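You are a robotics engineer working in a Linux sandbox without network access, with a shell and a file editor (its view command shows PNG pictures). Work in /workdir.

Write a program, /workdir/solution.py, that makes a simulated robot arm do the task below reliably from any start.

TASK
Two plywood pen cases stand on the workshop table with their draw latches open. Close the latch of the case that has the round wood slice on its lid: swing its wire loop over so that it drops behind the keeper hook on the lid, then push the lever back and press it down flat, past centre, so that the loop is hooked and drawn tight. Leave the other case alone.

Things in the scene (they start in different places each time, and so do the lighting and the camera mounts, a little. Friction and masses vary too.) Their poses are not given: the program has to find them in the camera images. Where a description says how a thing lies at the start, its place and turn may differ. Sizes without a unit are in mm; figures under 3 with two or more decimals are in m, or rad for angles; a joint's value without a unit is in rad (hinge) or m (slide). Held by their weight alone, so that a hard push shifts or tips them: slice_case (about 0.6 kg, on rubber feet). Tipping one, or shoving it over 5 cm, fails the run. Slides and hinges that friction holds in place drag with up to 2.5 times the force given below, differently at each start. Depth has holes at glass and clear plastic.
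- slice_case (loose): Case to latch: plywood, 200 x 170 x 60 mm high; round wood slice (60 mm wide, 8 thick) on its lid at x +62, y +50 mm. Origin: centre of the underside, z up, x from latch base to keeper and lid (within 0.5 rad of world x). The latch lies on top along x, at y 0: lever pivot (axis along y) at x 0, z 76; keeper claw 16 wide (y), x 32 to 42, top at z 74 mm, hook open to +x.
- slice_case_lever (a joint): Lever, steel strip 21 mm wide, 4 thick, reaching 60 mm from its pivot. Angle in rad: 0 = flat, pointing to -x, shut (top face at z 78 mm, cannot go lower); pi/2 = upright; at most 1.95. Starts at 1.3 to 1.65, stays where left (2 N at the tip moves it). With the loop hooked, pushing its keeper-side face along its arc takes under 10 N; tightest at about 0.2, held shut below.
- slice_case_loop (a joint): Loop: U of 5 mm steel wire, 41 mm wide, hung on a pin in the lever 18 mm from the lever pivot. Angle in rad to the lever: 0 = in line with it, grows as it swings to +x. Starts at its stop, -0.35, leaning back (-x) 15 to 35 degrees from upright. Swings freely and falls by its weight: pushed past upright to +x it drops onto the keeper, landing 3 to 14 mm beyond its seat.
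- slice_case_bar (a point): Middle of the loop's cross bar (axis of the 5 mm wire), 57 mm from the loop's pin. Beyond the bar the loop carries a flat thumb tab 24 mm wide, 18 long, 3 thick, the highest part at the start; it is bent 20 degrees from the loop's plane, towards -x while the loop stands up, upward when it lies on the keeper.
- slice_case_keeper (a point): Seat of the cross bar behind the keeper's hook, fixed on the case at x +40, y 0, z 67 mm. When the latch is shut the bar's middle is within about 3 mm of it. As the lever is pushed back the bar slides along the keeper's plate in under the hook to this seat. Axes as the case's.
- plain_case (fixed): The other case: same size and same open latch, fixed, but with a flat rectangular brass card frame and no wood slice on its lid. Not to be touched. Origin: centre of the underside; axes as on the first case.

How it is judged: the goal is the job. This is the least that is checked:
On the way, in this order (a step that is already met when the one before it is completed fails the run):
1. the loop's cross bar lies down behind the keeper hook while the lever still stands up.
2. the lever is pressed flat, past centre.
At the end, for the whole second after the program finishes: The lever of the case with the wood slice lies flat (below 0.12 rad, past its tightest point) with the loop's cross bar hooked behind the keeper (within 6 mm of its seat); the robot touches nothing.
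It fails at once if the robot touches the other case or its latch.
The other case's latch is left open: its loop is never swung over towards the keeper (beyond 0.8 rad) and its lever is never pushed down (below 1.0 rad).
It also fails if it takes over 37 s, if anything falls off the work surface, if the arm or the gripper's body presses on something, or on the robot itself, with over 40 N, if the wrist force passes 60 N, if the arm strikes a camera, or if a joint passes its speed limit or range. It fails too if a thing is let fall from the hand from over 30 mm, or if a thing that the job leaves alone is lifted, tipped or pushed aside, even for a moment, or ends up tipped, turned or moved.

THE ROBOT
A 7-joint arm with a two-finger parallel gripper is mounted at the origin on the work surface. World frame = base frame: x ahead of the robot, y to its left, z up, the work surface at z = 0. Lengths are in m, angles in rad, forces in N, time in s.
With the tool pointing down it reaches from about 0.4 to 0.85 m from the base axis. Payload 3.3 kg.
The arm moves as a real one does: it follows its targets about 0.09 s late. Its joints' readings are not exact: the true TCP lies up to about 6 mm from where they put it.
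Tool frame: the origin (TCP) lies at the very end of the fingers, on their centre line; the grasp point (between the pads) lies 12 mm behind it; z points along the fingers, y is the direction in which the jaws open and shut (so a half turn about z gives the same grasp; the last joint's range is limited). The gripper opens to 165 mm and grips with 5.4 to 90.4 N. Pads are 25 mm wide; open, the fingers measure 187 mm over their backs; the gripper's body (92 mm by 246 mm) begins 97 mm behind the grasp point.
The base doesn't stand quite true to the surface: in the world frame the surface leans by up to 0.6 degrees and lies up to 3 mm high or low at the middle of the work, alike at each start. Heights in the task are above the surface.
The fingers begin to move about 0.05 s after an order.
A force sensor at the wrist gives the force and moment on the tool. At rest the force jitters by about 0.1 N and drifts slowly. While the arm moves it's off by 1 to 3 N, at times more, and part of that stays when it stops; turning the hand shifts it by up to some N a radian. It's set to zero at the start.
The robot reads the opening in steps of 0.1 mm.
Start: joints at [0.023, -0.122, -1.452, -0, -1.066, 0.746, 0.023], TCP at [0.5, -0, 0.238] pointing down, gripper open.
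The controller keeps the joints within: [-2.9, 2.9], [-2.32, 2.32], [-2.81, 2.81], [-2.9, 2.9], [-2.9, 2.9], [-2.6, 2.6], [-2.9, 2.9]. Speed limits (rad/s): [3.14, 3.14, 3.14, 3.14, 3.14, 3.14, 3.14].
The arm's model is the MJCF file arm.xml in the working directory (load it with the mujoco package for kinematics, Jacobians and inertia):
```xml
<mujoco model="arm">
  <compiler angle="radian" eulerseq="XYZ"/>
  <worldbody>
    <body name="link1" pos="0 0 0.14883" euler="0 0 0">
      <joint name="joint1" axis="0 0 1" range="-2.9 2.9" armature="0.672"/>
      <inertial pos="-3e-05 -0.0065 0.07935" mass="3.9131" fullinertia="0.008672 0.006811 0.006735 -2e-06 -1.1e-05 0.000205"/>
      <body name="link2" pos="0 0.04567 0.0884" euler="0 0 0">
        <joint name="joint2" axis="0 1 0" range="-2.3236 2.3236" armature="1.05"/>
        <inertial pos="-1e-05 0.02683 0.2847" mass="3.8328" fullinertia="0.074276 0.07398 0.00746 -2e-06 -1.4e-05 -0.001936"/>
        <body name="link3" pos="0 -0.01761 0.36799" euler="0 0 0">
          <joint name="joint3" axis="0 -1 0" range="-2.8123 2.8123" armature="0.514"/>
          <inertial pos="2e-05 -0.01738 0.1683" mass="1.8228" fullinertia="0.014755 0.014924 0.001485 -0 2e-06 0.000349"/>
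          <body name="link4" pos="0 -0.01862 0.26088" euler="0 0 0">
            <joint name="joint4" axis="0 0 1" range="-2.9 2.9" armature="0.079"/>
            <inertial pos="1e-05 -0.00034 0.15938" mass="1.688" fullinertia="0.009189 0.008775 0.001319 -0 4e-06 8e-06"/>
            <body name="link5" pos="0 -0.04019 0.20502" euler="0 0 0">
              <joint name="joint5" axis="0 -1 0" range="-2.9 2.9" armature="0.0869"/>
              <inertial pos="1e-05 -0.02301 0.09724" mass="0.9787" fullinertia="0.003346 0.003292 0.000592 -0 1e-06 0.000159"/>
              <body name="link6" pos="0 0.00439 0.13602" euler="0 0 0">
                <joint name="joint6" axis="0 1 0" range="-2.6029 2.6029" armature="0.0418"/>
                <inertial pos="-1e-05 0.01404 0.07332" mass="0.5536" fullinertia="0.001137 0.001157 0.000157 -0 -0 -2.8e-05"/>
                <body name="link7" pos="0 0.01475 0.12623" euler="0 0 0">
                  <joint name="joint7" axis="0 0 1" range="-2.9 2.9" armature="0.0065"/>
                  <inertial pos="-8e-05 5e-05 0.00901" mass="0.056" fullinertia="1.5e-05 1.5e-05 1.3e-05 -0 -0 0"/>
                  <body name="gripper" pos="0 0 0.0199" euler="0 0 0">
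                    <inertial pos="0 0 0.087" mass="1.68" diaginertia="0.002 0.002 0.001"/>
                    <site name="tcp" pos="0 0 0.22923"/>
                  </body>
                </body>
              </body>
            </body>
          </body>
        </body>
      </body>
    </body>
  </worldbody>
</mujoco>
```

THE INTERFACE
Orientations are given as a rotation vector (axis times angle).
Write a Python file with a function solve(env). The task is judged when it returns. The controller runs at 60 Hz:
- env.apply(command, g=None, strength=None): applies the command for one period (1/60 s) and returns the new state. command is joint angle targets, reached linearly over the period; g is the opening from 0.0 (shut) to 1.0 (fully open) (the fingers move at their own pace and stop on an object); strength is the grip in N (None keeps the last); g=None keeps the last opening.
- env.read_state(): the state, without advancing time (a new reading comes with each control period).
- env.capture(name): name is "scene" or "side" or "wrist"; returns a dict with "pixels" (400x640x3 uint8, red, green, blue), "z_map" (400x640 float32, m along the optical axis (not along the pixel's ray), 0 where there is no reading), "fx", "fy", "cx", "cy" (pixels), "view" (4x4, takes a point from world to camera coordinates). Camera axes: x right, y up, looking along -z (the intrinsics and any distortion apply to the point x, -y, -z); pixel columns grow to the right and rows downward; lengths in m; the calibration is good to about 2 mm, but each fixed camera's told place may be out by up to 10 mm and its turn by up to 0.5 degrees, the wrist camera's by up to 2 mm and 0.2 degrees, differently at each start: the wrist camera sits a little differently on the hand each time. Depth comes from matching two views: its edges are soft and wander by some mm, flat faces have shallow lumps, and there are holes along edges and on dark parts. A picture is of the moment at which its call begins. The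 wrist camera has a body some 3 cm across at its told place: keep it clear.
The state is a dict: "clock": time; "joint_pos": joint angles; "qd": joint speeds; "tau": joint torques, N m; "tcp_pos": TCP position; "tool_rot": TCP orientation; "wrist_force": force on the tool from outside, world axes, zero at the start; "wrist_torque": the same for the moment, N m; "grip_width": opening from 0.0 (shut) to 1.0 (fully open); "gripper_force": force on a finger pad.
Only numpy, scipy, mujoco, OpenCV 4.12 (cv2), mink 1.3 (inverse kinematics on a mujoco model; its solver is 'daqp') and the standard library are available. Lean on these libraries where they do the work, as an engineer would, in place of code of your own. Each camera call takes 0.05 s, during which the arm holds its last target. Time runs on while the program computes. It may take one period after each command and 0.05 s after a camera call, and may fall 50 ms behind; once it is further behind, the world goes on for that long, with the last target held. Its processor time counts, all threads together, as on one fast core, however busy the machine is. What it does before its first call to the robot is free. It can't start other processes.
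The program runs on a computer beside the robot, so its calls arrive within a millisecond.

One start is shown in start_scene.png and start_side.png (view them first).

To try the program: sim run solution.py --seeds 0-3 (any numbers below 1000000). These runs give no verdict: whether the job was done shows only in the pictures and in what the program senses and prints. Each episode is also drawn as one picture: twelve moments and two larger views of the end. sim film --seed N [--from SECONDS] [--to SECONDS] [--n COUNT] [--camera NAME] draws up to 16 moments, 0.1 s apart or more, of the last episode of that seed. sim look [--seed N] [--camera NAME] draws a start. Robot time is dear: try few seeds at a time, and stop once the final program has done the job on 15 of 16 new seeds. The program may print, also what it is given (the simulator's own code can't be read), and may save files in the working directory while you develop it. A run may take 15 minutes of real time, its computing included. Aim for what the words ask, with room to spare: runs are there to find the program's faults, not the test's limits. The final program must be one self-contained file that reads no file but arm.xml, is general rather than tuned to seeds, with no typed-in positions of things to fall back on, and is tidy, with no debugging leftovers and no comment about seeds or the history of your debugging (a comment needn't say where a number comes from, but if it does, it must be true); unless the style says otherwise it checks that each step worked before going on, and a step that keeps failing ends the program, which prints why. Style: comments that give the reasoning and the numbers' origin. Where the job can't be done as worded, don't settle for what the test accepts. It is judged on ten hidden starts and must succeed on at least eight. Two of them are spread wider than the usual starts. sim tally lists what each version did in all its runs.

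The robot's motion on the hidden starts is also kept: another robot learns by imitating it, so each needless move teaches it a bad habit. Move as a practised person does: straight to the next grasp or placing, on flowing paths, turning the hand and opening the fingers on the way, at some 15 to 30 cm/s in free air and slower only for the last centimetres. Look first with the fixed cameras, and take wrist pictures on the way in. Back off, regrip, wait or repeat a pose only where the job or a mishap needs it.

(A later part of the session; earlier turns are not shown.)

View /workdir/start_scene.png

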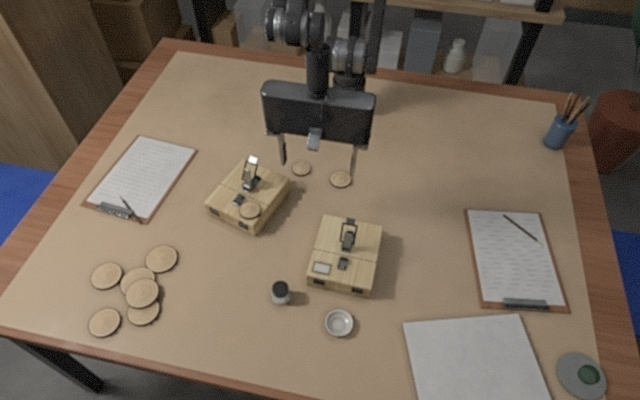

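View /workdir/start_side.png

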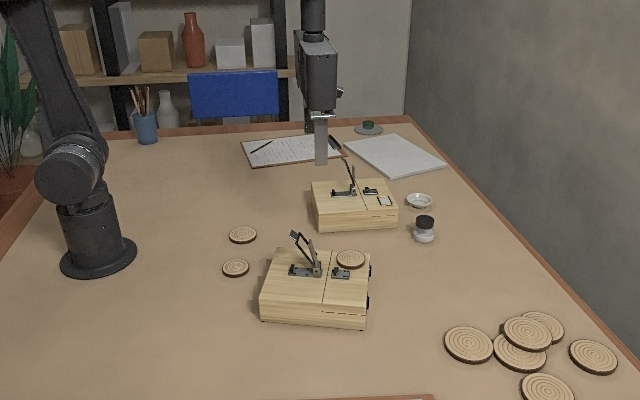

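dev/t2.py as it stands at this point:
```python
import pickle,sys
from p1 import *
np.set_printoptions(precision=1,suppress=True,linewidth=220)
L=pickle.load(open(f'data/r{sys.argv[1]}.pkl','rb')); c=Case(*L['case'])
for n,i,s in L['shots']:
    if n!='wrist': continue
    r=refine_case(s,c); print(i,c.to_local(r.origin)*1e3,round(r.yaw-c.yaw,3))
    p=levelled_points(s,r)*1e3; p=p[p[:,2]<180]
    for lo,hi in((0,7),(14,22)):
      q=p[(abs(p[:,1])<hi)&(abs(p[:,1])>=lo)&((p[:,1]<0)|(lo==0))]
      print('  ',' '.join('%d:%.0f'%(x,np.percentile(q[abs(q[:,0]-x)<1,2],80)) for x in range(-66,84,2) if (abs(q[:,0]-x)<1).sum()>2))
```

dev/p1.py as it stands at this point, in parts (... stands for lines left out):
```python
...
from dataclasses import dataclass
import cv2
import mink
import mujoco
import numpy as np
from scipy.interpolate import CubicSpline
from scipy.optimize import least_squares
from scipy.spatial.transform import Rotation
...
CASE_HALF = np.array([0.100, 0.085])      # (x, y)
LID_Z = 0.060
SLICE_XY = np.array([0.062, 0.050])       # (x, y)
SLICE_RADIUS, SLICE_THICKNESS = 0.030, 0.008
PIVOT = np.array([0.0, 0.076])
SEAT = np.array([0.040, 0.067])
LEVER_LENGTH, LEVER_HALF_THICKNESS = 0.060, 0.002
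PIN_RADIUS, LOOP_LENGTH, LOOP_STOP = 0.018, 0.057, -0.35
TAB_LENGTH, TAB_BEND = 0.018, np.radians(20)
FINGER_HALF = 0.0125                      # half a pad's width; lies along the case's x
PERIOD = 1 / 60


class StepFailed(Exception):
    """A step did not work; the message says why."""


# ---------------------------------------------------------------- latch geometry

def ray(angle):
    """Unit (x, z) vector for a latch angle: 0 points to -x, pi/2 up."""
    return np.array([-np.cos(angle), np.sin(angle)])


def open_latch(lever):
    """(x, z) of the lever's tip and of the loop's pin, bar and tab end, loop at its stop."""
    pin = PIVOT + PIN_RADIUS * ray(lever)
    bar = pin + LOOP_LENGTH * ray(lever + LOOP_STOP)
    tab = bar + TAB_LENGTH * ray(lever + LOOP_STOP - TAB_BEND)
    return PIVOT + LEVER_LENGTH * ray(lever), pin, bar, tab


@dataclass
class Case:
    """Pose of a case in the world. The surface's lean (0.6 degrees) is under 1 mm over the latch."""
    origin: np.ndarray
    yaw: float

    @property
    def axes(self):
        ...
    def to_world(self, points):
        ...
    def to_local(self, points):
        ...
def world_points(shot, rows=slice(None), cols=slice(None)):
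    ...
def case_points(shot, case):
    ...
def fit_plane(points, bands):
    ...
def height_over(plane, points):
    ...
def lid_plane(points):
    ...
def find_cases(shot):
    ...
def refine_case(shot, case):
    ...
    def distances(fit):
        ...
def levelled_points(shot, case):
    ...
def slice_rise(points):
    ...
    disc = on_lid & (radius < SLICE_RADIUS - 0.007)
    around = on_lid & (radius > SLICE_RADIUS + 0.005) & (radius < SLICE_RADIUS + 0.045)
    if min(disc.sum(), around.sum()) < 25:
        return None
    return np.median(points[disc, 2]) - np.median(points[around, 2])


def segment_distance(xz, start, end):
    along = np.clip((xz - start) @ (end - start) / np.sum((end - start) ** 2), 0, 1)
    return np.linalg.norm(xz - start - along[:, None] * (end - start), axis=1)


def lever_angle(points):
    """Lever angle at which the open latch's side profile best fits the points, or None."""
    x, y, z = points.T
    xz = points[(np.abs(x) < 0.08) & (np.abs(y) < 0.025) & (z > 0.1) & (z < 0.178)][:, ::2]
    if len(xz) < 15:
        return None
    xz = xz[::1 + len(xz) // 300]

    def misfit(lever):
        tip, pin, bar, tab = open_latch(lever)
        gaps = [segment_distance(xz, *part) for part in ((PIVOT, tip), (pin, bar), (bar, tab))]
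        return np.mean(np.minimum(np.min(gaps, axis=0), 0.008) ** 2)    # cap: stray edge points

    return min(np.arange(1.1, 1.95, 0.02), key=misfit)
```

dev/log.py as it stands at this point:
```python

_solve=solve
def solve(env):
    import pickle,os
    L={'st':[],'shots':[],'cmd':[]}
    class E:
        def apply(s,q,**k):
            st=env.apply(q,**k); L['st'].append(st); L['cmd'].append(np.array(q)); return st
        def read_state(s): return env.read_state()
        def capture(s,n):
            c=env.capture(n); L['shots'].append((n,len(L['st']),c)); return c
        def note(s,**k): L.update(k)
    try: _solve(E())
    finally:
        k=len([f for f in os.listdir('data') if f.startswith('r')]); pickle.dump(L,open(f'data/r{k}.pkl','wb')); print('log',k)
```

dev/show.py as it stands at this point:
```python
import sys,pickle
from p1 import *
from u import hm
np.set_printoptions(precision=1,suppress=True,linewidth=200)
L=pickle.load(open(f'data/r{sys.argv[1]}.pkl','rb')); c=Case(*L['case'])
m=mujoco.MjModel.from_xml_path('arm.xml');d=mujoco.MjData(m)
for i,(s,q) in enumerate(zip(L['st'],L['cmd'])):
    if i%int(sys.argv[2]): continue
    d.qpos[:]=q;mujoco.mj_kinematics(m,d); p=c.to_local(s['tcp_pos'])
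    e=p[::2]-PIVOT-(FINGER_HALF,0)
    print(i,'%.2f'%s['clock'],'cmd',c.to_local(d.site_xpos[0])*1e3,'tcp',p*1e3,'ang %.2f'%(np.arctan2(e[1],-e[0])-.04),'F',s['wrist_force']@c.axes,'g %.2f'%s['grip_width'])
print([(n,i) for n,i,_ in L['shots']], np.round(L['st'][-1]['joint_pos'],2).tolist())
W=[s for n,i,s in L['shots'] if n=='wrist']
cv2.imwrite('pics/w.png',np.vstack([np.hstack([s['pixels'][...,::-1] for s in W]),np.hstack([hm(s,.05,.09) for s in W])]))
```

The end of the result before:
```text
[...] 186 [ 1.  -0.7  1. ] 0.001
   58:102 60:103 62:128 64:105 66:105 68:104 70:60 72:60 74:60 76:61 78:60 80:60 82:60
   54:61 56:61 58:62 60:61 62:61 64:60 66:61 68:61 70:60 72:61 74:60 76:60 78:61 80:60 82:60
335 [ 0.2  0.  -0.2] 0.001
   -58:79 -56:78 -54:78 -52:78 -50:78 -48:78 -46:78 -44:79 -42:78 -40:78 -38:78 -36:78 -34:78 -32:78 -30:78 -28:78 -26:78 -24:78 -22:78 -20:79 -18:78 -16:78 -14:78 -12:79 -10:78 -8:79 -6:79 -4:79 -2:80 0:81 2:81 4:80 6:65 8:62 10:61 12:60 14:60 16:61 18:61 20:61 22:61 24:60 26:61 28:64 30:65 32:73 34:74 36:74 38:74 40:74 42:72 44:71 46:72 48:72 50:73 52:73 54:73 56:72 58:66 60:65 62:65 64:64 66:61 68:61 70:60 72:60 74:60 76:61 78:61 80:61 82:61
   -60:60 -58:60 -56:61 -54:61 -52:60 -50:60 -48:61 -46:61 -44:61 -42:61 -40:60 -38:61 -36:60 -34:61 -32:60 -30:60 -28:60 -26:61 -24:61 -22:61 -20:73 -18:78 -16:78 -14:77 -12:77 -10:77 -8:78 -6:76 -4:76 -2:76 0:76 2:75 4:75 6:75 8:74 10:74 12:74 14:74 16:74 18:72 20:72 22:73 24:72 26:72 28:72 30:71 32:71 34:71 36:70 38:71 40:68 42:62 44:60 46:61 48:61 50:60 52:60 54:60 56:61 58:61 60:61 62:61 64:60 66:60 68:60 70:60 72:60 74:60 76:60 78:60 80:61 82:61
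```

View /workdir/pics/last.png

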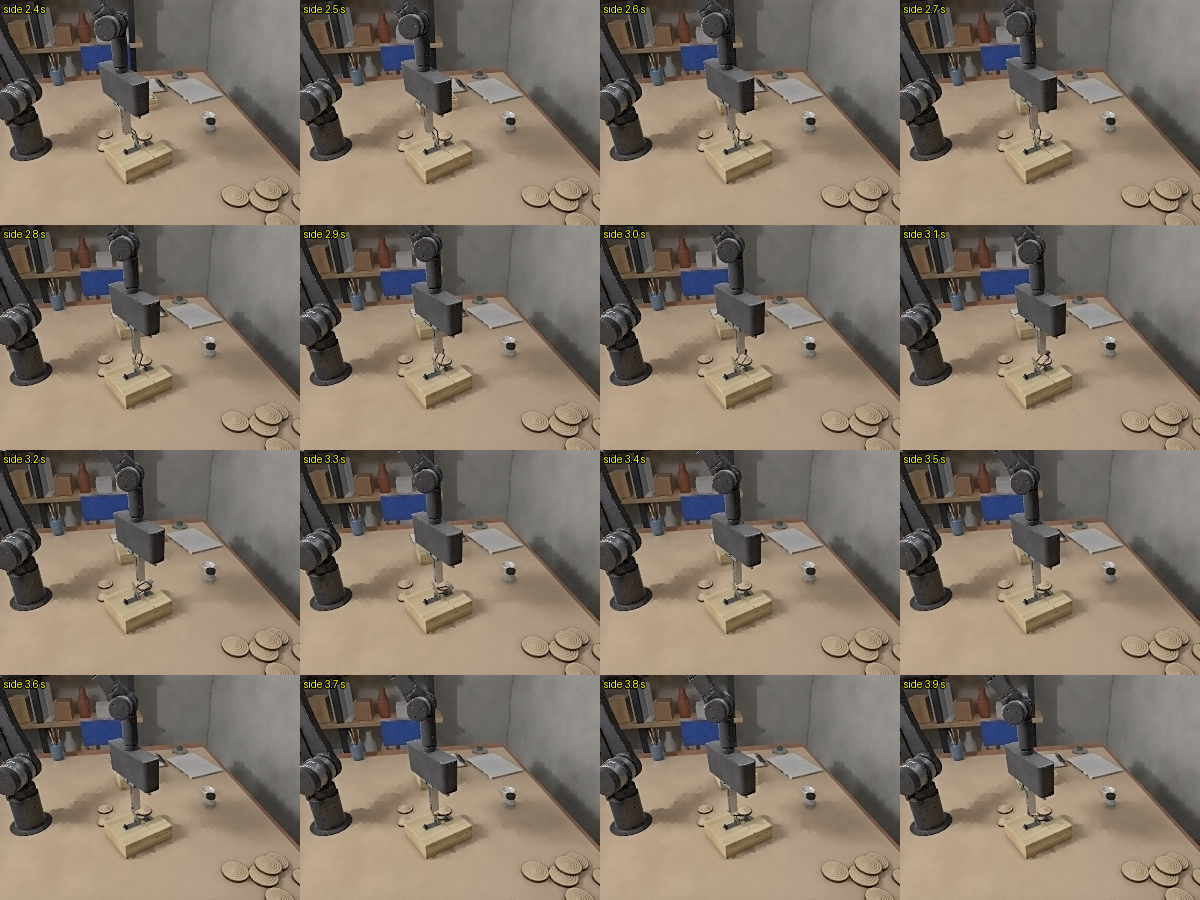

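```bash
cd /workdir; python - <<'E'
s=open('dev/p1.py').read()
s=s[:s.index('def segment_distance')]
a=s.index('def open_latch'); b=s.index('@dataclass')
s=s[:a]+'''def standing_tab(lever):
    """(x, z) of the end of the thumb tab while the loop leans on its stop."""
    loop = lever + LOOP_STOP
    return (PIVOT + PIN_RADIUS * ray(lever) + LOOP_LENGTH * ray(loop)
            + TAB_LENGTH * ray(loop - TAB_BEND))


def lying_bar_x(lever):
    """x of the cross bar while it lies on the keeper's plate, level with its seat."""
    pin = PIVOT + PIN_RADIUS * ray(lever)
    return pin[0] + np.sqrt(LOOP_LENGTH ** 2 - (pin[1] - SEAT[1]) ** 2)


def on_lever(lever):
    """(x, z) of the TCP that puts the fingertip's -x edge on the lever's keeper-side face.

    The edge starts 52 mm from the pivot: far out for a light push, yet 8 mm inside the
    tip. It creeps in to 47 mm as the lever falls, so that its friction holds the loose
    case down instead of lifting it.
    """
    radius = np.interp(lever, (0, np.pi / 2), (0.047, 0.052))
    edge = PIVOT + radius * ray(lever) + LEVER_HALF_THICKNESS * ray(lever + np.pi / 2)
    return edge + (FINGER_HALF, 0)


'''+s[b:]
s=s.replace('''PERIOD = 1 / 60
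''','''PLATE_Z = 0.0645                          # keeper's plate: the seat less the wire's radius

PERIOD = 1 / 60
FREE_SPEED, NEAR_SPEED = 0.25, 0.15       # in free air; within a few cm of the latch
LOOP_SPEED, LEVER_SPEED = 0.12, 0.06      # the loop swings freely, the lever loads the case
PRESS_SPEED = 0.02                        # the arm's 0.09 s lag then overruns by under 2 mm
ACCELERATION = 0.8                        # m/s^2, along the path and across it
TRAVEL_Z = 0.195                          # 3 cm over either case's tab (164 mm at most)
OVER_LEVER_Z = 0.149                      # 13 mm over the upright lever, under the upright bar
GRIP_FORCE = 20.0                         # only has to keep the fingers together
PRESS_FORCE = 10.0                        # the lever needs less, so this much means its stop
JAM_FORCE = 25.0                          # well over any need, well under the 60 N limit
TRIES = 3
''')
s+='''def lever_angle(points):
    """Angle of the lever, or None if it does not show."""
    # Along the middle of the latch, 20 to 62 mm from the pivot and above it, there is only
    # the lever: the loop's sides run outside that strip and its bar stands farther out.
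    x, z = (points[np.abs(points[:, 1]) < 0.008][:, ::2] - PIVOT).T
    radius, angle = np.hypot(x, z), np.arctan2(z, -x)
    seen = (radius > 0.02) & (radius < LEVER_LENGTH + 0.002) & (z > 0) & (angle < 2.05)
    if seen.sum() < 10:
        return None
    # From above one sees the face, 2 mm off the axis, of a flat lever but the end of an
    # upright one.
    angle, radius = angle[seen], radius[seen]
    return np.median(angle - np.cos(angle) * LEVER_HALF_THICKNESS / radius)


def centre_height(points, x_from, x_to):
    """Height of whatever lies uppermost on a stretch of the latch's centre line; NaN if hidden."""
    x, y, z = points.T
    seen = (x > x_from) & (x < x_to) & (np.abs(y) < 0.008) & (z < TRAVEL_Z)
    return np.median(z[seen]) if seen.sum() >= 10 else np.nan


def loop_is_down(points, lever):
    """Whether the tab lies on the keeper's plate, which puts the bar down behind the hook."""
    bar = lying_bar_x(lever)
    rise = centre_height(points, bar + 0.003, bar + TAB_LENGTH - 0.002) - PLATE_Z
    # The tab is 3 mm thick; with the bar caught on top of the hook it would be some 10 higher.
    return 0.0015 < rise < 0.008


def bar_is_seated(points):
    """Whether the tab rises right behind the hook and ends where a seated bar puts its end."""
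    end = SEAT[0] + TAB_LENGTH
    tab = centre_height(points, end - 0.012, end - 0.004) - PLATE_Z
    beyond = centre_height(points, end + 0.003, end + 0.006) - PLATE_Z
    # With the latch shut the bent tab slopes up, its top about 7 mm over the plate.
    return 0.003 < tab < 0.012 and beyond < 0.003


# ------------------------------------------------------------------------ motion

def waypoint(xz, speed, y=0.0):
    """A case-frame place for the TCP, and the top speed on the way to it."""
    return (xz[0], y, xz[1]), speed


class Arm:
    """Streams poses (x, y, z, yaw) of the TCP, with the fingers down and shut, through IK."""

    def __init__(self, env):
        self.env = env
        model = mujoco.MjModel.from_xml_path("arm.xml")
        self.config = mink.Configuration(model)
        self.task = mink.FrameTask("tcp", "site", position_cost=1.0, orientation_cost=0.5)
        self.limits = [mink.ConfigurationLimit(model)]
        self.state = env.read_state()
        self.config.update(self.state["joint_pos"])
        self.pose = np.append(self.state["tcp_pos"], 0.0)    # as last ordered
        self.velocity = np.zeros(4)

    def step(self, pose):
        down = Rotation.from_euler("yz", (np.pi, pose[3])).as_matrix()
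        self.task.set_target(
            mink.SE3.from_rotation_and_translation(mink.SO3.from_matrix(down), pose[:3]))
        for _ in range(2):    # a period's step is a few mm, so two iterations converge
            rates = mink.solve_ik(self.config, [self.task], PERIOD, "daqp",
                                  damping=1e-5, limits=self.limits)
            self.config.integrate_inplace(rates, PERIOD)
        self.state = self.env.apply(self.config.q, g=0.0, strength=GRIP_FORCE)
        self.velocity, self.pose = (pose - self.pose) / PERIOD, pose

    def halt(self):
        """Hold the last pose, so that the next move starts from rest."""
        self.step(self.pose)

    def plan(self, case, waypoints, end_speed):
        """One pose per period along a spline that carries on from the present velocity."""
        places, top_speeds = zip(*waypoints)
        knots = np.array([self.pose] + [(*place, case.yaw) for place in case.to_world(places)])
        chord = np.append(0, np.cumsum(np.linalg.norm(np.diff(knots[:, :3], axis=0), axis=1)))
        speed_now = np.linalg.norm(self.velocity[:3])
        start = (1, self.velocity / speed_now) if speed_now > 0.03 else "natural"
        curve = CubicSpline(chord, knots, bc_type=(start, "natural"))

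        # Go as fast as the top speeds and the bends allow, then limit speeding up and braking.
        u = np.linspace(0, chord[-1], 300)
        tangent, bend = curve(u, 1)[:, :3], curve(u, 2)[:, :3]
        curvature = (np.linalg.norm(np.cross(tangent, bend), axis=1)
                     / np.linalg.norm(tangent, axis=1) ** 3)
        speed = np.minimum(np.array(top_speeds)[np.searchsorted(chord[1:-1], u)],
                           np.sqrt(ACCELERATION / (curvature + 1e-6)))
        speed[0], speed[-1] = speed_now, end_speed
        lengths = np.linalg.norm(np.diff(curve(u)[:, :3], axis=0), axis=1)
        gains = 2 * ACCELERATION * lengths
        for i in range(len(gains)):
            speed[i + 1] = min(speed[i + 1], (speed[i] ** 2 + gains[i]) ** 0.5)
        for i in reversed(range(len(gains))):
            speed[i] = min(speed[i], (speed[i + 1] ** 2 + gains[i]) ** 0.5)
        times = np.append(0, np.cumsum(2 * lengths / (speed[1:] + speed[:-1])))
        ticks = np.linspace(0, times[-1], int(np.ceil(times[-1] / PERIOD)) + 1)[1:]
        return curve(np.interp(ticks, times, u))

    def move(self, case, waypoints, end_speed=0.0, until=None):
        """Follow the waypoints. True if cut short because until(state) came true."""
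        for pose in self.plan(case, waypoints, end_speed):
            self.step(pose)
            if until and until(self.state):
                self.halt()
                return True
        return False

    def rise(self):
        """Go straight up to the travel height, clear of everything on the table."""
        if self.pose[2] < TRAVEL_Z - 0.01:
            below = Case(np.append(self.pose[:2], 0.0), self.pose[3])
            self.halt()
            self.move(below, [waypoint((0, TRAVEL_Z), NEAR_SPEED)])
        self.halt()


def jammed(state):
    return np.linalg.norm(state["wrist_force"]) > JAM_FORCE


# ----------------------------------------------------------------------- the job

class LatchJob:
    """The steps of the job. Each one checks its result and raises StepFailed if it is wrong."""

    def __init__(self, env):
        self.env = env
        self.arm = Arm(env)
        self.case = None     # latest estimates of the slice case's pose
        self.lever = None    # and of its lever's angle

    def find_slice_case(self):
        """Pick out the case with the slice in the fixed cameras, to within about 2 cm."""
        # The scene camera sees both cases whole; the side camera gives a second opinion.
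        shots = [self.env.capture("scene"), self.env.capture("side")]
        candidates = []
        for rough in find_cases(shots[0]):
            readings, levers = [], []
            for shot in shots:
                case = refine_case(shot, rough)
                if case is None:
                    continue
                points = levelled_points(shot, case)
                if (rise := slice_rise(points)) is not None:
                    readings.append((rise, *case.origin[:2], case.yaw))
                if (lever := lever_angle(points)) is not None:
                    levers.append(lever)
            if readings and levers:
                candidates.append((*np.mean(readings, axis=0), levers[0]))
        if not candidates or max(candidates)[0] < SLICE_THICKNESS / 3:
            raise StepFailed("the fixed cameras show no case with a wood slice on its lid")
        _, x, y, yaw, self.lever = max(candidates)
        # The work surface, z = 0, is known better than these cameras' heights are.
        self.case = Case(np.array([x, y, 0.0]), yaw)

    def look(self):
        """Measure the case and its lever with the wrist camera; returns the case-frame points.

        This camera rides on the hand, so the error in the arm's joint readings shifts the
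        measured case and the fingertip alike, and mostly cancels.
        """
        shot = self.env.capture("wrist")
        case = refine_case(shot, self.case)
        if case is None:
            raise StepFailed("the wrist camera cannot make out the case's lid")
        points = levelled_points(shot, case)
        lever = lever_angle(points)
        self.case = case
        if lever is None:
            raise StepFailed("the wrist camera cannot make out the lever")
        self.lever = lever
        return points

    def approach(self):
        """Head for the air behind the loop, and look in passing; returns the points seen."""
        # The camera's bracket hides all that is less than about 40 mm ahead of the TCP (seen
        # in wrist pictures), so look from behind the tab. Looking a little short of the
        # latch's plane leaves room to curve into it.
        short = np.clip(self.case.to_local(self.arm.pose[:3])[1] / 2, -0.04, 0.04)
        place = (standing_tab(self.lever)[0] - 0.035, TRAVEL_Z)
        if self.arm.move(self.case, [waypoint(place, FREE_SPEED, short)], NEAR_SPEED, jammed):
            raise StepFailed("the hand met something on the way to the case")
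        points = self.look()
        rise = slice_rise(points)
        if rise is not None and rise < SLICE_THICKNESS / 2:
            raise StepFailed("seen from close by, this case has no wood slice")
        return points

    def swing_loop(self):
        """Carry the loop over, turn back to the standing lever, and see that the loop is down."""
        self.approach()
        if lying_bar_x(self.lever) < SEAT[0] + 0.002:    # the hook reaches to x = 42 mm
            raise StepFailed(f"the lever is too low ({self.lever:.2f} rad) for the loop to hook")
        # Meet the tab 10 mm below its end and rise with it, so that it hardly rubs the finger.
        meet = standing_tab(self.lever) - (FINGER_HALF, 0.010)
        # Turn back 18 mm beyond the lever, and not before the loop leans some 45 degrees to
        # the keeper. It then takes about 0.3 s to land (seen on film), as does the way back.
        turn_x = max(on_lever(self.lever)[0] + 0.018, 0.027)
        # Check 4 mm short of the lever. From beside a lever steeper than 1.45 rad the bracket
        # would hide the tab, so that one is first eased back to 1.45, where it still stands.
        check_angle = min(self.lever + 0.08, 1.45)
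        path = [waypoint(meet + (-0.017, 0.014), NEAR_SPEED),
                waypoint(meet + (-0.003, 0.0), NEAR_SPEED),
                waypoint((-FINGER_HALF, OVER_LEVER_Z), LOOP_SPEED),
                waypoint((turn_x - 0.012, OVER_LEVER_Z - 0.002), LOOP_SPEED),
                waypoint((turn_x, OVER_LEVER_Z - 0.013), LOOP_SPEED),
                waypoint((turn_x - 0.010, on_lever(np.pi / 2)[1]), LEVER_SPEED),
                waypoint(on_lever(check_angle), LEVER_SPEED)]
        if self.arm.move(self.case, path, LEVER_SPEED, jammed):
            raise StepFailed("the finger jammed while swinging the loop")
        self.lever = min(self.lever, check_angle)
        for _ in range(8):    # allows a slow loop another half second
            if loop_is_down(levelled_points(self.env.capture("wrist"), self.case), self.lever):
                return
            self.arm.halt()
        raise StepFailed("the loop did not drop behind the keeper")

    def press_lever(self):
        """Roll the lever down onto its stop, let go, and see that the latch stays shut."""
        case, arm = self.case, self.arm
        flat = on_lever(0)
        path = []
        if case.to_local(arm.pose[:3])[2] > OVER_LEVER_Z:    # another try starts from above
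            clear = on_lever(self.lever + 0.25)
            path = [waypoint((clear[0], OVER_LEVER_Z), NEAR_SPEED), waypoint(clear, NEAR_SPEED)]
        path += [waypoint(on_lever(angle), LEVER_SPEED)
                 for angle in np.arange(0.1, max(self.lever - 0.05, 0.2), 0.15)[::-1]]
        # Aim 5 mm too low, more than the error in height, and let the force end the stroke.
        path.append(waypoint(flat - (0, 0.005), PRESS_SPEED))

        def bottomed(state):
            nearly_flat = case.to_local(state["tcp_pos"])[2] < flat[1] + 0.005
            return jammed(state) or (nearly_flat and state["wrist_force"][2] > PRESS_FORCE)

        arm.move(case, path, until=bottomed)

        # Lift off, curving back just far enough for the wrist camera to see the latch.
        height = case.to_local(arm.pose[:3])[::2]
        arm.move(case, [waypoint(height + (-0.002, 0.02), NEAR_SPEED),
                        waypoint((-0.085, height[1] + 0.06), FREE_SPEED)])
        points = self.look()
        if self.lever > 0.1:    # shut is below 0.12 rad
            raise StepFailed(f"the lever stands at {self.lever:.2f} rad instead of lying flat")
        if not bar_is_seated(points):
            raise JobFailed("the lever is flat but the bar is not seated behind the keeper")

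    def attempt(self, step):
        """Run a step, backing off upwards and trying again if it fails."""
        for count in range(1, TRIES + 1):
            try:
                return step()
            except StepFailed as failure:
                print(f"{step.__name__}, try {count} of {TRIES}: {failure}")
                self.arm.rise()
        raise JobFailed(f"{step.__name__} failed {TRIES} times")


def solve(env):
    job = LatchJob(env)
    try:
        for step in (job.find_slice_case, job.swing_loop, job.press_lever):
            job.attempt(step)
    except JobFailed as failure:
        print(f"Giving up: {failure}.")
    else:
        print(f"Latch shut: lever at {job.lever:.2f} rad, bar seated behind the keeper.")
'''
s=s.replace('''    """A step did not work; the message says why."""
''','''    """A step did not work but may be tried again; the message says why."""


class JobFailed(Exception):
    """Trying again would not help; the message says why."""
''').replace("height = case.to_local(arm","here = case.to_local(arm").replace("waypoint(height +","waypoint(here +").replace("height[1] + 0.06","here[1] + 0.06")
open('solution.py','w').write(s)
E
cat > dev/log.py <<'E'

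_solve=solve
def solve(env):
    import pickle,os
    L={'st':[],'shots':[],'cmd':[]}
    class E:
        def apply(s,q,**k):
            st=env.apply(q,**k); L['st'].append(st); L['cmd'].append(np.array(q)); return st
        def read_state(s): return env.read_state()
        def capture(s,n):
            c=env.capture(n); L['shots'].append((n,len(L['st']),c)); return c
    look=LatchJob.look
    def lk(s):
        l0=s.lever; p=look(s); L.setdefault('case',(s.case.origin,s.case.yaw)); L.setdefault('lever',(l0,s.lever)); return p
    LatchJob.look=lk
    try: _solve(E())
    finally:
        LatchJob.look=look
        k='%x'%(int(abs(L['shots'][0][2]['view'].sum())*1e7)%65536); pickle.dump(L,open(f'data/r{k}.pkl','wb')); print('log',k)
E
cat > dev/rep.py <<'E'
import sys,pickle; sys.path.insert(0,'.')
from solution import *
import p1
np.set_printoptions(precision=1,suppress=True,linewidth=220)
rows=[]
for k in sys.argv[1:]:
    L=pickle.load(open(f'data/r{k}.pkl','rb')); c=Case(*L['case'])
    W=[(i,s) for n,i,s in L['shots'] if n=='wrist']
    F=np.array([s['wrist_force'] for s in L['st']])@c.axes; P=c.to_local([s['tcp_pos'] for s in L['st']]); t=np.array([s['clock'] for s in L['st']])
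    Fx=np.convolve(F[:,0],np.ones(4)/4,'same')
    r=refine_case(W[-1][1],c); p=levelled_points(W[-1][1],r); lv=min(L['lever'][1],1.45); b=lying_bar_x(lv); e=.058
    p0=levelled_points(W[0][1],c)
    print(k,c.origin*1e3,'yaw %.2f lever scene/wrist/model %.2f %.2f %.2f'%(c.yaw,*L['lever'],p1.lever_angle(p0) or 0),'moved',c.to_local(r.origin)*1e3,'%.3f'%(r.yaw-c.yaw),'Fx %.1f Fz %.1f zmin %.1f gap %.2f'%(Fx[W[0][0]:].max(),F[:,2].max(),P[:,2].min()*1e3,np.diff(t).max()))
    mids=[levelled_points(s,c) for _,s in W[1:-1]]
    print('     bare %.1f'%((centre_height(p0,b+.003,b+.016)-PLATE_Z)*1e3),'gate',np.array([centre_height(q,b+.003,b+.016)-PLATE_Z for q in mids])*1e3,'vis mm',np.array([b+.016-np.percentile(q[(abs(q[:,1])<.008)&(abs(q[:,2]-.066)<.01),0],1) for q in mids])*1e3,'end tab %.1f beyond %.1f lever %.3f'%((centre_height(p,e-.012,e-.004)-PLATE_Z)*1e3,(centre_height(p,e+.003,e+.006)-PLATE_Z)*1e3,lever_angle(p)))
    rows.append(np.vstack([cv2.resize(s['pixels'][0:200,200:420,::-1],None,fx=1.5,fy=1.5) for _,s in (W[0],W[-2],W[-1])]))
cv2.imwrite('pics/w.png',np.hstack(rows))
E
cat > dev/go.sh <<'E'
cat solution.py $2 dev/log.py > dev/try.py; sim run dev/try.py --seeds $1 | tee dev/out.txt | grep -v printed; python dev/rep.py $(awk '$1=="log"{print $2}' dev/out.txt)
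E
sh dev/go.sh 0-5
```

View /workdir/pics/w.png

```text
seed 0: ran (6.5 s)
  peaks (forces smoothed over 0.04 s; joint_speed as a share of its limit): {'wrist_N': 14.0, 'joint_speed': 0.34}
    Latch shut: lever at -0.00 rad, bar seated behind the keeper.
    log d711
seed 1: ran (6.63 s)
  peaks (forces smoothed over 0.04 s; joint_speed as a share of its limit): {'wrist_N': 15.25, 'joint_speed': 0.33}
    Latch shut: lever at -0.00 rad, bar seated behind the keeper.
    log 884b
seed 2: ran (6.4 s)
  peaks (forces smoothed over 0.04 s; joint_speed as a share of its limit): {'wrist_N': 14.79, 'joint_speed': 0.3}
    Latch shut: lever at -0.01 rad, bar seated behind the keeper.
    log 36d
seed 3: ran (6.52 s)
  peaks (forces smoothed over 0.04 s; joint_speed as a share of its limit): {'wrist_N': 14.52, 'joint_speed': 0.19}
    Latch shut: lever at -0.00 rad, bar seated behind the keeper.
    log 59cd
seed 4: ran (6.72 s)
  peaks (forces smoothed over 0.04 s; joint_speed as a share of its limit): {'wrist_N': 13.69, 'joint_speed': 0.29}
    Latch shut: lever at -0.00 rad, bar seated behind the keeper.
    log 5550
seed 5: ran (6.52 s)
  peaks (forces smoothed over 0.04 s; joint_speed as a share of its limit): {'wrist_N': 13.67, 'joint_speed': 0.18}
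    Latch shut: lever at -0.01 rad, bar seated behind the keeper.
    log 50d4
seed 0 drawn, picture: /workdir/pics/film_21_0.png
seed 1 drawn, picture: /workdir/pics/film_21_1.png
seed 2 drawn, picture: /workdir/pics/film_21_2.png
seed 3 drawn, picture: /workdir/pics/film_21_3.png
seed 4 drawn, picture: /workdir/pics/film_21_4.png
seed 5 drawn, picture: /workdir/pics/film_21_5.png
6 run
d711 [592.1 206.1  -0.4] yaw -0.48 lever scene/wrist/model 1.55 1.61 1.64 moved [-10.9   2.    0.3] 0.003 Fx 4.1 Fz 13.1 zmin 77.5 gap 0.07
     bare -0.6 gate [2.5] vis mm [10.] end tab 7.7 beyond -0.6 lever -0.005
884b [ 426.1 -154.9    0.1] yaw 0.45 lever scene/wrist/model 1.22 1.35 1.34 moved [ 0.6  0.4 -0.1] 0.001 Fx 3.6 Fz 15.4 zmin 78.8 gap 0.07
     bare -0.3 gate [2.4] vis mm [10.] end tab 7.9 beyond -0.6 lever -0.003
36d [606.8 205.2  -1.7] yaw -0.41 lever scene/wrist/model 1.45 1.53 1.54 moved [-6.7  2.   0.4] 0.001 Fx 3.9 Fz 13.6 zmin 78.8 gap 0.07
     bare -0.5 gate [2.6] vis mm [13.5] end tab 7.8 beyond -0.5 lever -0.005
59cd [ 425.7 -154.6    0.8] yaw 0.08 lever scene/wrist/model 1.23 1.38 1.36 moved [-0.1  0.7 -0.3] -0.002 Fx 2.5 Fz 14.4 zmin 78.0 gap 0.07
     bare -0.2 gate [2.2] vis mm [6.4] end tab 7.9 beyond -0.3 lever -0.004
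5550 [536.4 277.8  -4.6] yaw -0.42 lever scene/wrist/model 1.37 1.50 1.50 moved [-0.7  0.9  0.7] 0.003 Fx 3.1 Fz 13.9 zmin 81.5 gap 0.07
     bare -0.4 gate [2.1] vis mm [6.] end tab 7.9 beyond -0.0 lever -0.001
50d4 [ 428.8 -232.6    0.3] yaw -0.22 lever scene/wrist/model 1.58 1.64 1.66 moved [-3.3  0.1 -0.6] 0.001 Fx 3.4 Fz 13.7 zmin 79.0 gap 0.07
     bare -0.5 gate [2.3] vis mm [0.4] end tab 7.5 beyond -0.3 lever -0.008
```

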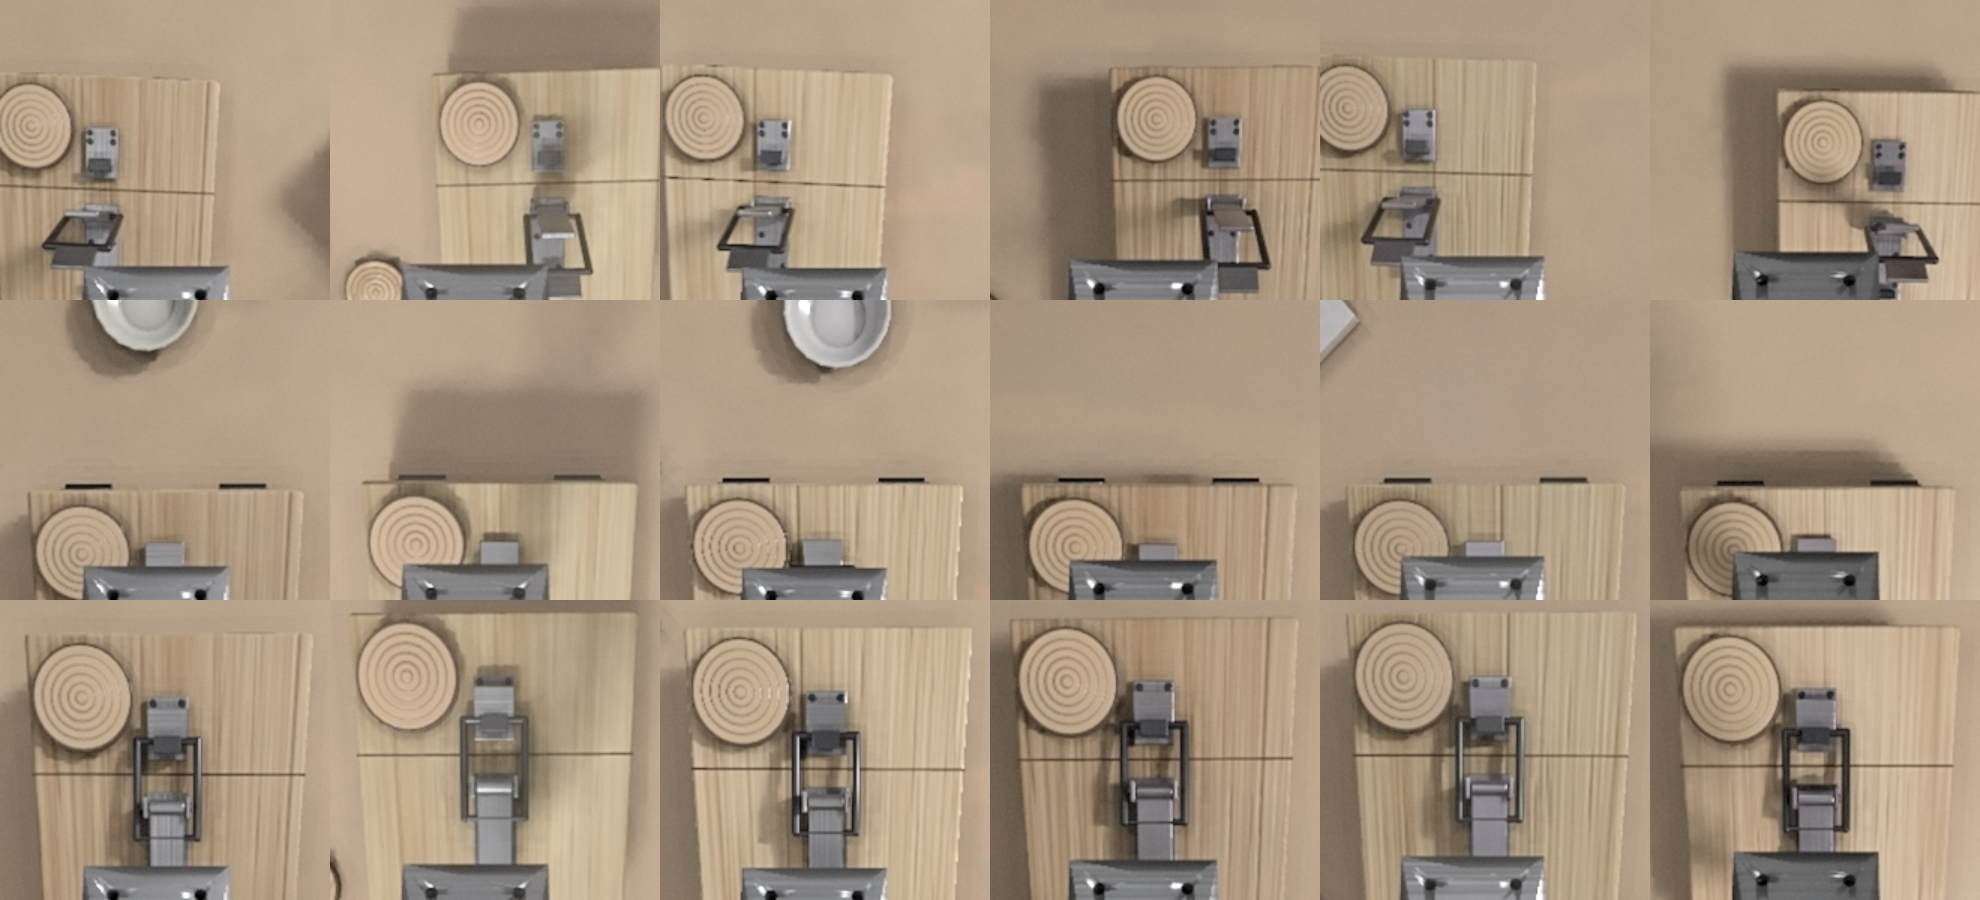

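```bash
cd /workdir; python dev/show.py d711 3 | awk '$1>45'; python dev/show.py 5550 6 | awk '$1>160'; python dev/t2.py 5550 | grep -v :;  python dev/t2.py d711 | grep -v :; python dev/t2.py 50d4 | sed -n 4,5p
```

```text
48 0.92 cmd [-49.6 -79.5 204.9] tcp [ -42.3 -100.6  208.7] ang 1.14 F [ 0.5 -0.5 -1. ] g 0.00
51 0.97 cmd [-54.4 -68.4 202.4] tcp [-47.  -89.5 206.2] ang 1.10 F [ 0.  -0.9 -0.7] g 0.00
54 1.02 cmd [-59.2 -57.2 199.9] tcp [-51.8 -78.3 203.7] ang 1.06 F [ 1.2  0.5 -0.2] g 0.00
57 1.07 cmd [-63.5 -47.3 197.7] tcp [-56.5 -67.2 201.2] ang 1.03 F [-0.  1. -0.] g 0.00
60 1.12 cmd [-67.  -39.1 195.9] tcp [-61.3 -56.3 198.8] ang 0.99 F [ 0.   0.4 -0.2] g 0.00
63 1.22 cmd [-69.5 -32.5 194.2] tcp [-68.4 -38.1 195.1] ang 0.93 F [ 0.6  3.5 -1.3] g 0.00
66 1.27 cmd [-70.4 -25.6 191.4] tcp [-70.2 -35.6 194.3] ang 0.92 F [0.7 0.  0.6] g 0.00
69 1.32 cmd [-69.9 -19.1 187.8] tcp [-70.9 -31.4 192.7] ang 0.91 F [-0.5 -1.1  0.3] g 0.00
72 1.37 cmd [-68.4 -13.1 183.6] tcp [-70.4 -25.4 190. ] ang 0.90 F [0.1 0.3 0.3] g 0.00
75 1.42 cmd [-65.9  -7.9 178.8] tcp [-69.8 -18.6 186.3] ang 0.89 F [ 0.3 -0.3 -0.1] g 0.00
78 1.47 cmd [-62.7  -3.5 173.6] tcp [-69.  -11.6 181.9] ang 0.87 F [0.5 0.3 0.1] g 0.00
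81 1.52 cmd [-58.8  -0.5 168. ] tcp [-66.3  -6.1 176.8] ang 0.87 F [0.5 1.  0.3] g 0.00
84 1.57 cmd [-54.4   0.7 162.1] tcp [-62.7  -1.8 171.3] ang 0.86 F [-0.5  0.8  0.3] g 0.00
87 1.62 cmd [-49.3   0.6 156.6] tcp [-58.2   1.5 165.4] ang 0.86 F [-0.4  1.3  0.4] g 0.00
90 1.67 cmd [-43.7   0.  152.4] tcp [-53.3   2.6 159.8] ang 0.86 F [ 0.5  0.9 -0.3] g 0.00
93 1.72 cmd [-38.2  -0.3 150. ] tcp [-48.2   1.8 154.8] ang 0.87 F [ 0.5  1.2 -0.9] g 0.00
96 1.77 cmd [-32.4  -0.4 148.7] tcp [-43.2   0.4 150.9] ang 0.89 F [ 0.1  0.9 -1.7] g 0.00
99 1.82 cmd [-26.4  -0.3 148.2] tcp [-38.1  -1.1 148.8] ang 0.92 F [-1.1 -1.1 -1.3] g 0.00
102 1.87 cmd [-20.4  -0.2 148.3] tcp [-31.5  -0.8 147.8] ang 0.98 F [ 0.7  0.2 -0.5] g 0.00
105 1.92 cmd [-14.5  -0.  148.8] tcp [-24.8  -0.4 147.9] ang 1.05 F [ 1.   0.3 -0. ] g 0.00
108 1.97 cmd [ -8.5   0.1 149.5] tcp [-18.3  -0.2 148.4] ang 1.13 F [ 1.1 -0.  -0.3] g 0.00
111 2.02 cmd [ -2.6   0.1 150.2] tcp [-12.   -0.2 149.1] ang 1.21 F [ 0.5  0.  -0.1] g 0.00
114 2.07 cmd [  3.4   0.1 150.6] tcp [ -5.7  -0.2 149.9] ang 1.29 F [ 0.8 -0.2 -0.3] g 0.00
117 2.12 cmd [  9.4   0.1 150.4] tcp [  0.5  -0.2 150.6] ang 1.37 F [ 0.3 -0.2  0.6] g 0.00
120 2.17 cmd [ 15.3   0.  149.4] tcp [  6.7  -0.3 150.8] ang 1.45 F [ 0.3  0.  -0. ] g 0.00
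123 2.22 cmd [ 21.    0.  147.5] tcp [ 12.9  -0.4 150.4] ang 1.54 F [ 0.2 -0.5  0.6] g 0.00
126 2.27 cmd [ 26.4  -0.  145. ] tcp [ 19.   -0.7 149.1] ang 1.62 F [0.4 0.4 0.9] g 0.00
129 2.32 cmd [ 31.3  -0.  141.7] tcp [ 24.9  -1.1 146.9] ang 1.70 F [0.7 0.2 1.3] g 0.00
132 2.37 cmd [ 34.   -0.  138.3] tcp [ 30.   -1.1 144. ] ang 1.78 F [ 0.9 -0.2  0.2] g 0.00
135 2.42 cmd [ 34.2   0.  135.5] tcp [ 34.3  -0.4 140.4] ang 1.86 F [ 2.8  0.7 -1. ] g 0.00
138 2.47 cmd [ 32.6   0.  132.9] tcp [ 35.8  -0.2 137.5] ang 1.89 F [ 1.7 -0.2 -0.9] g 0.00
141 2.52 cmd [ 30.4   0.  131. ] tcp [ 35.8   0.1 135.6] ang 1.90 F [ 1.2 -0.2  0.9] g 0.00
144 2.57 cmd [ 27.8   0.  129.5] tcp [ 34.4   0.1 132.9] ang 1.90 F [1.8 0.2 0.1] g 0.00
147 2.62 cmd [ 25.    0.  128.3] tcp [ 31.7  -0.2 130.2] ang 1.87 F [ 1.1 -0.  -0.8] g 0.00
150 2.67 cmd [ 22.2  -0.  127.4] tcp [ 28.6  -0.3 128.4] ang 1.83 F [ 0.9  0.2 -0.6] g 0.00
153 2.72 cmd [ 19.2  -0.  126.9] tcp [ 25.2  -0.5 127.2] ang 1.77 F [ 0.7  0.8 -0.9] g 0.00
156 2.77 cmd [ 16.2  -0.  126.8] tcp [ 21.6  -0.8 126.6] ang 1.71 F [ 0.5  0.4 -0.7] g 0.00
159 2.82 cmd [ 13.2  -0.  126.9] tcp [ 18.4  -0.7 126.3] ang 1.65 F [ 0.8  0.2 -0.4] g 0.00
162 2.87 cmd [ 10.2  -0.  127.2] tcp [ 16.5  -0.2 126.5] ang 1.61 F [ 2.6 -1.8 -1.1] g 0.00
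165 2.97 cmd [  7.3   0.  127.5] tcp [ 11.2   0.8 127.2] ang 1.50 F [-0.5  1.6 -0.6] g 0.00
168 3.02 cmd [  4.3   0.  127.1] tcp [  8.8   1.1 127.4] ang 1.46 F [ 2.1  0.1 -1.1] g 0.00
171 3.07 cmd [  1.5   0.  126.1] tcp [  7.1   0.9 127.4] ang 1.43 F [ 3.7  0.1 -0.7] g 0.00
174 3.12 cmd [ -1.3  -0.  125.1] tcp [  5.1   0.9 127.3] ang 1.39 F [3.9 0.1 2.3] g 0.00
177 3.17 cmd [ -4.1  -0.  124. ] tcp [  2.9   0.8 127.1] ang 1.34 F [3.7 0.1 2.8] g 0.00
180 3.22 cmd [ -6.8   0.  122.9] tcp [  0.3   0.7 126.4] ang 1.29 F [4.1 0.  3.6] g 0.00
183 3.27 cmd [ -9.4   0.  121.5] tcp [ -2.6   0.6 125.3] ang 1.23 F [4.  0.4 4.1] g 0.00
186 3.32 cmd [-12.    0.  119.9] tcp [ -5.8   0.5 123.9] ang 1.17 F [ 4.2 -0.3  3.9] g 0.00
189 3.37 cmd [-14.4  -0.  118.3] tcp [ -9.2   0.5 122.3] ang 1.09 F [ 3.5 -0.6  4.2] g 0.00
192 3.42 cmd [-16.8  -0.  116.4] tcp [-12.7   0.5 120.4] ang 1.02 F [ 2.6 -0.8  4.7] g 0.00
195 3.47 cmd [-19.    0.  114.5] tcp [-15.6   0.5 118.3] ang 0.94 F [2.2 0.1 4.6] g 0.00
198 3.52 cmd [-21.1   0.  112.4] tcp [-18.1   0.5 116.3] ang 0.88 F [2.4 0.4 4.4] g 0.00
201 3.57 cmd [-23.1   0.  110.1] tcp [-20.4   0.5 114.1] ang 0.82 F [ 2.2 -0.3  4.9] g 0.00
204 3.62 cmd [-25.   -0.  107.8] tcp [-22.6   0.4 111.9] ang 0.76 F [ 1.6 -0.1  4.6] g 0.00
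207 3.67 cmd [-26.7  -0.  105.4] tcp [-24.7   0.4 109.5] ang 0.69 F [1.2 0.2 5.1] g 0.00
210 3.72 cmd [-28.2  -0.  102.8] tcp [-26.8   0.3 107.1] ang 0.63 F [0.8 0.2 5.3] g 0.00
213 3.77 cmd [-29.6  -0.  100.2] tcp [-28.8   0.2 104.6] ang 0.56 F [0.7 0.3 5.9] g 0.00
216 3.82 cmd [-30.8  -0.   97.5] tcp [-31.1   0.2 102. ] ang 0.50 F [0.9 0.8 5.9] g 0.00
219 3.87 cmd [-31.9  -0.   94.7] tcp [-33.2   0.2  99.2] ang 0.43 F [1.2 0.1 5.1] g 0.00
222 3.92 cmd [-32.8  -0.   91.9] tcp [-35.1   0.2  96.4] ang 0.36 F [1.  0.2 4.7] g 0.00
225 3.97 cmd [-33.5  -0.   89. ] tcp [-36.6   0.1  93.5] ang 0.30 F [0.5 0.2 4.9] g 0.00
228 4.02 cmd [-34.  -0.  86.] tcp [-37.8   0.1  90.6] ang 0.24 F [-0.4  1.1  4.7] g 0.00
231 4.07 cmd [-34.3  -0.   83.3] tcp [-38.7   0.   88. ] ang 0.19 F [-1.1  1.1  5.2] g 0.00
234 4.12 cmd [-34.4  -0.   82. ] tcp [-39.2  -0.   85.5] ang 0.14 F [-2.1  1.   4. ] g 0.00
237 4.17 cmd [-34.5  -0.   81. ] tcp [-39.2  -0.1  83.7] ang 0.11 F [-1.8  0.1  3.6] g 0.00
240 4.22 cmd [-34.5  -0.   80. ] tcp [-39.3  -0.1  82.4] ang 0.08 F [-2.4 -0.1  3.9] g 0.00
243 4.27 cmd [-34.5  -0.   79. ] tcp [-39.    0.   81.3] ang 0.06 F [-1.9 -0.6  3.6] g 0.00
246 4.32 cmd [-34.6  -0.   78. ] tcp [-38.5   0.1  80.2] ang 0.04 F [-2.2 -0.4  3.3] g 0.00
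249 4.37 cmd [-34.6  -0.   77. ] tcp [-37.8   0.2  79.1] ang 0.02 F [-2.5 -0.5  3.1] g 0.00
252 4.42 cmd [-34.6  -0.   76.1] tcp [-37.3   0.2  78. ] ang 0.00 F [-2.9 -0.2  3.9] g 0.00
255 4.47 cmd [-34.5  -0.   75.4] tcp [-37.2   0.2  77.6] ang -0.01 F [-5.4 -0.6 11. ] g 0.00
258 4.52 cmd [-34.6  -0.   76.4] tcp [-37.2   0.2  77.6] ang -0.01 F [-5.8 -0.7 12.5] g 0.00
261 4.57 cmd [-34.6  -0.   79.4] tcp [-37.2   0.2  77.5] ang -0.01 F [-5.8 -0.7 12.6] g 0.00
264 4.62 cmd [-34.8  -0.   84.3] tcp [-37.2   0.2  77.7] ang -0.01 F [-5.1 -0.3  7.3] g 0.00
267 4.67 cmd [-35.6  -0.   91.2] tcp [-36.2   0.2  78.6] ang 0.01 F [ 1.1 -0.2 -2.7] g 0.00
270 4.72 cmd [-37.6  -0.   98.5] tcp [-34.9   0.   82.3] ang 0.09 F [ 1.6  0.9 -3. ] g 0.00
273 4.77 cmd [-41.7  -0.  105.9] tcp [-34.7  -1.3  89. ] ang 0.23 F [ 0.8 -0.5 -0.9] g 0.00
276 4.82 cmd [-48.1  -0.  113.1] tcp [-35.6  -2.9  97.1] ang 0.37 F [ 3.5 -1.2 -0.7] g 0.00
279 4.87 cmd [-57.   -0.  120.2] tcp [-40.4  -2.5 105.4] ang 0.47 F [ 3.9 -0.8  0.2] g 0.00
282 4.92 cmd [-65.8  -0.  125.5] tcp [-48.5  -1.6 113.7] ang 0.51 F [ 1.4  0.2 -0.7] g 0.00
285 4.97 cmd [-73.1  -0.  129.4] tcp [-57.2  -1.  122.1] ang 0.54 F [1.1 0.3 2. ] g 0.00
288 5.02 cmd [-78.7  -0.  132.3] tcp [-65.9  -0.3 128.4] ang 0.55 F [ 1.  -0.8  1.3] g 0.00
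291 5.07 cmd [-82.5  -0.  134.2] tcp [-74.    1.1 132.5] ang 0.54 F [ 0.9 -0.7  0.1] g 0.00
294 5.12 cmd [-84.6  -0.  135.2] tcp [-80.4   2.  134.9] ang 0.53 F [-1.5  0.3  0.5] g 0.00
[('scene', 0), ('side', 0), ('wrist', 62), ('wrist', 165), ('wrist', 297)] [0.46, 0.07, -1.47, 0.0, -0.95, 0.65, 0.94]
162 2.87 cmd [ 28.    0.  134.1] tcp [ 30.8  -0.9 138.8] ang 1.81 F [ 2.7 -0.6 -1.9] g 0.00
168 2.97 cmd [ 23.6   0.  130.1] tcp [ 30.6  -0.1 134.5] ang 1.83 F [0.5 1.  1.1] g 0.00
174 3.07 cmd [ 18.2  -0.  127.8] tcp [ 25.   -0.6 129.2] ang 1.76 F [ 0.3  0.3 -1. ] g 0.00
180 3.17 cmd [ 12.2  -0.  127.2] tcp [ 17.9  -1.  127. ] ang 1.64 F [0. 0. 0.] g 0.00
186 3.32 cmd [  6.3   0.  127.4] tcp [  8.6   0.2 127.3] ang 1.46 F [-0.4 -0.   0.7] g 0.00
192 3.42 cmd [  0.6  -0.  125.7] tcp [  6.2   0.8 127.2] ang 1.41 F [ 1.2 -0.4  1.3] g 0.00
198 3.52 cmd [ -5.   -0.  123.7] tcp [  2.6   0.8 126.5] ang 1.34 F [ 1.9 -0.2  3.4] g 0.00
204 3.62 cmd [-10.3   0.  121. ] tcp [ -5.    0.9 124.1] ang 1.18 F [0.8 0.6 2.6] g 0.00
210 3.72 cmd [-15.2  -0.  117.6] tcp [-10.8   0.9 121.1] ang 1.05 F [1.  0.5 3.4] g 0.00
216 3.82 cmd [-19.7   0.  113.8] tcp [-16.2   0.8 117.4] ang 0.92 F [0.1 0.6 3.3] g 0.00
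222 3.92 cmd [-23.8  -0.  109.4] tcp [-21.    0.6 113.2] ang 0.80 F [-0.5  0.7  2.7] g 0.00
228 4.02 cmd [-27.2  -0.  104.5] tcp [-25.5   0.6 108.5] ang 0.67 F [0.6 0.5 2.3] g 0.00
234 4.12 cmd [-30.   -0.   99.3] tcp [-29.    0.5 103.4] ang 0.54 F [0.4 1.2 2.6] g 0.00
240 4.22 cmd [-32.2  -0.   93.7] tcp [-31.9   0.5  98.1] ang 0.42 F [0.8 1.  2.8] g 0.00
246 4.32 cmd [-33.7  -0.   88. ] tcp [-34.    0.5  92.5] ang 0.30 F [0.5 0.6 1.4] g 0.00
252 4.42 cmd [-34.4  -0.   82.7] tcp [-35.2   0.4  87.3] ang 0.19 F [0.  0.7 1.7] g 0.00
258 4.52 cmd [-34.5  -0.   80.7] tcp [-35.6   0.3  83.4] ang 0.11 F [-0.9  1.3  0.9] g 0.00
264 4.62 cmd [-34.6  -0.   78.7] tcp [-35.6   0.2  81.7] ang 0.08 F [-1.3  1.4  6.9] g 0.00
270 4.72 cmd [-34.6  -0.   78.2] tcp [-35.6   0.2  81.5] ang 0.07 F [-2.5  0.1 13.8] g 0.00
276 4.82 cmd [-34.7  -0.   84.8] tcp [-35.6   0.2  81.6] ang 0.08 F [-2.1  0.4 11.8] g 0.00
282 4.92 cmd [-36.7  -0.   98.3] tcp [-35.9  -0.8  84.2] ang 0.13 F [ 0.   1.3 -2.3] g 0.00
288 5.02 cmd [-45.7  -0.  113. ] tcp [-37.6  -4.5  97.1] ang 0.36 F [ 2.2 -1.1 -0.9] g 0.00
294 5.12 cmd [-63.   -0.  126.2] tcp [-46.9  -1.3 113.3] ang 0.52 F [ 2.3  1.4 -0.4] g 0.00
300 5.22 cmd [-77.   -0.  133.8] tcp [-64.7  -0.8 128.3] ang 0.56 F [-0.6 -1.3  0.9] g 0.00
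306 5.32 cmd [-84.1  -0.  137.3] tcp [-79.7   2.2 136.7] ang 0.54 F [-2.2  1.3  1.2] g 0.00
[('scene', 0), ('side', 0), ('wrist', 80), ('wrist', 185), ('wrist', 310)] [0.62, 0.03, -1.52, 0.0, -0.96, 0.64, 1.03]
80 [0. 0. 0.] -0.0
185 [-0.3  0.7  0.8] 0.002
310 [-0.7  0.9  0.7] 0.003
62 [ 0. -0.  0.] 0.0
165 [-1.   1.4  0.3] 0.0
297 [-10.9   2.    0.3] 0.003
169 [0.9 1.  0.3] -0.001
   62:71 64:67 66:66 68:63 70:60 72:60 74:60 76:60 78:61 80:60 82:60
```

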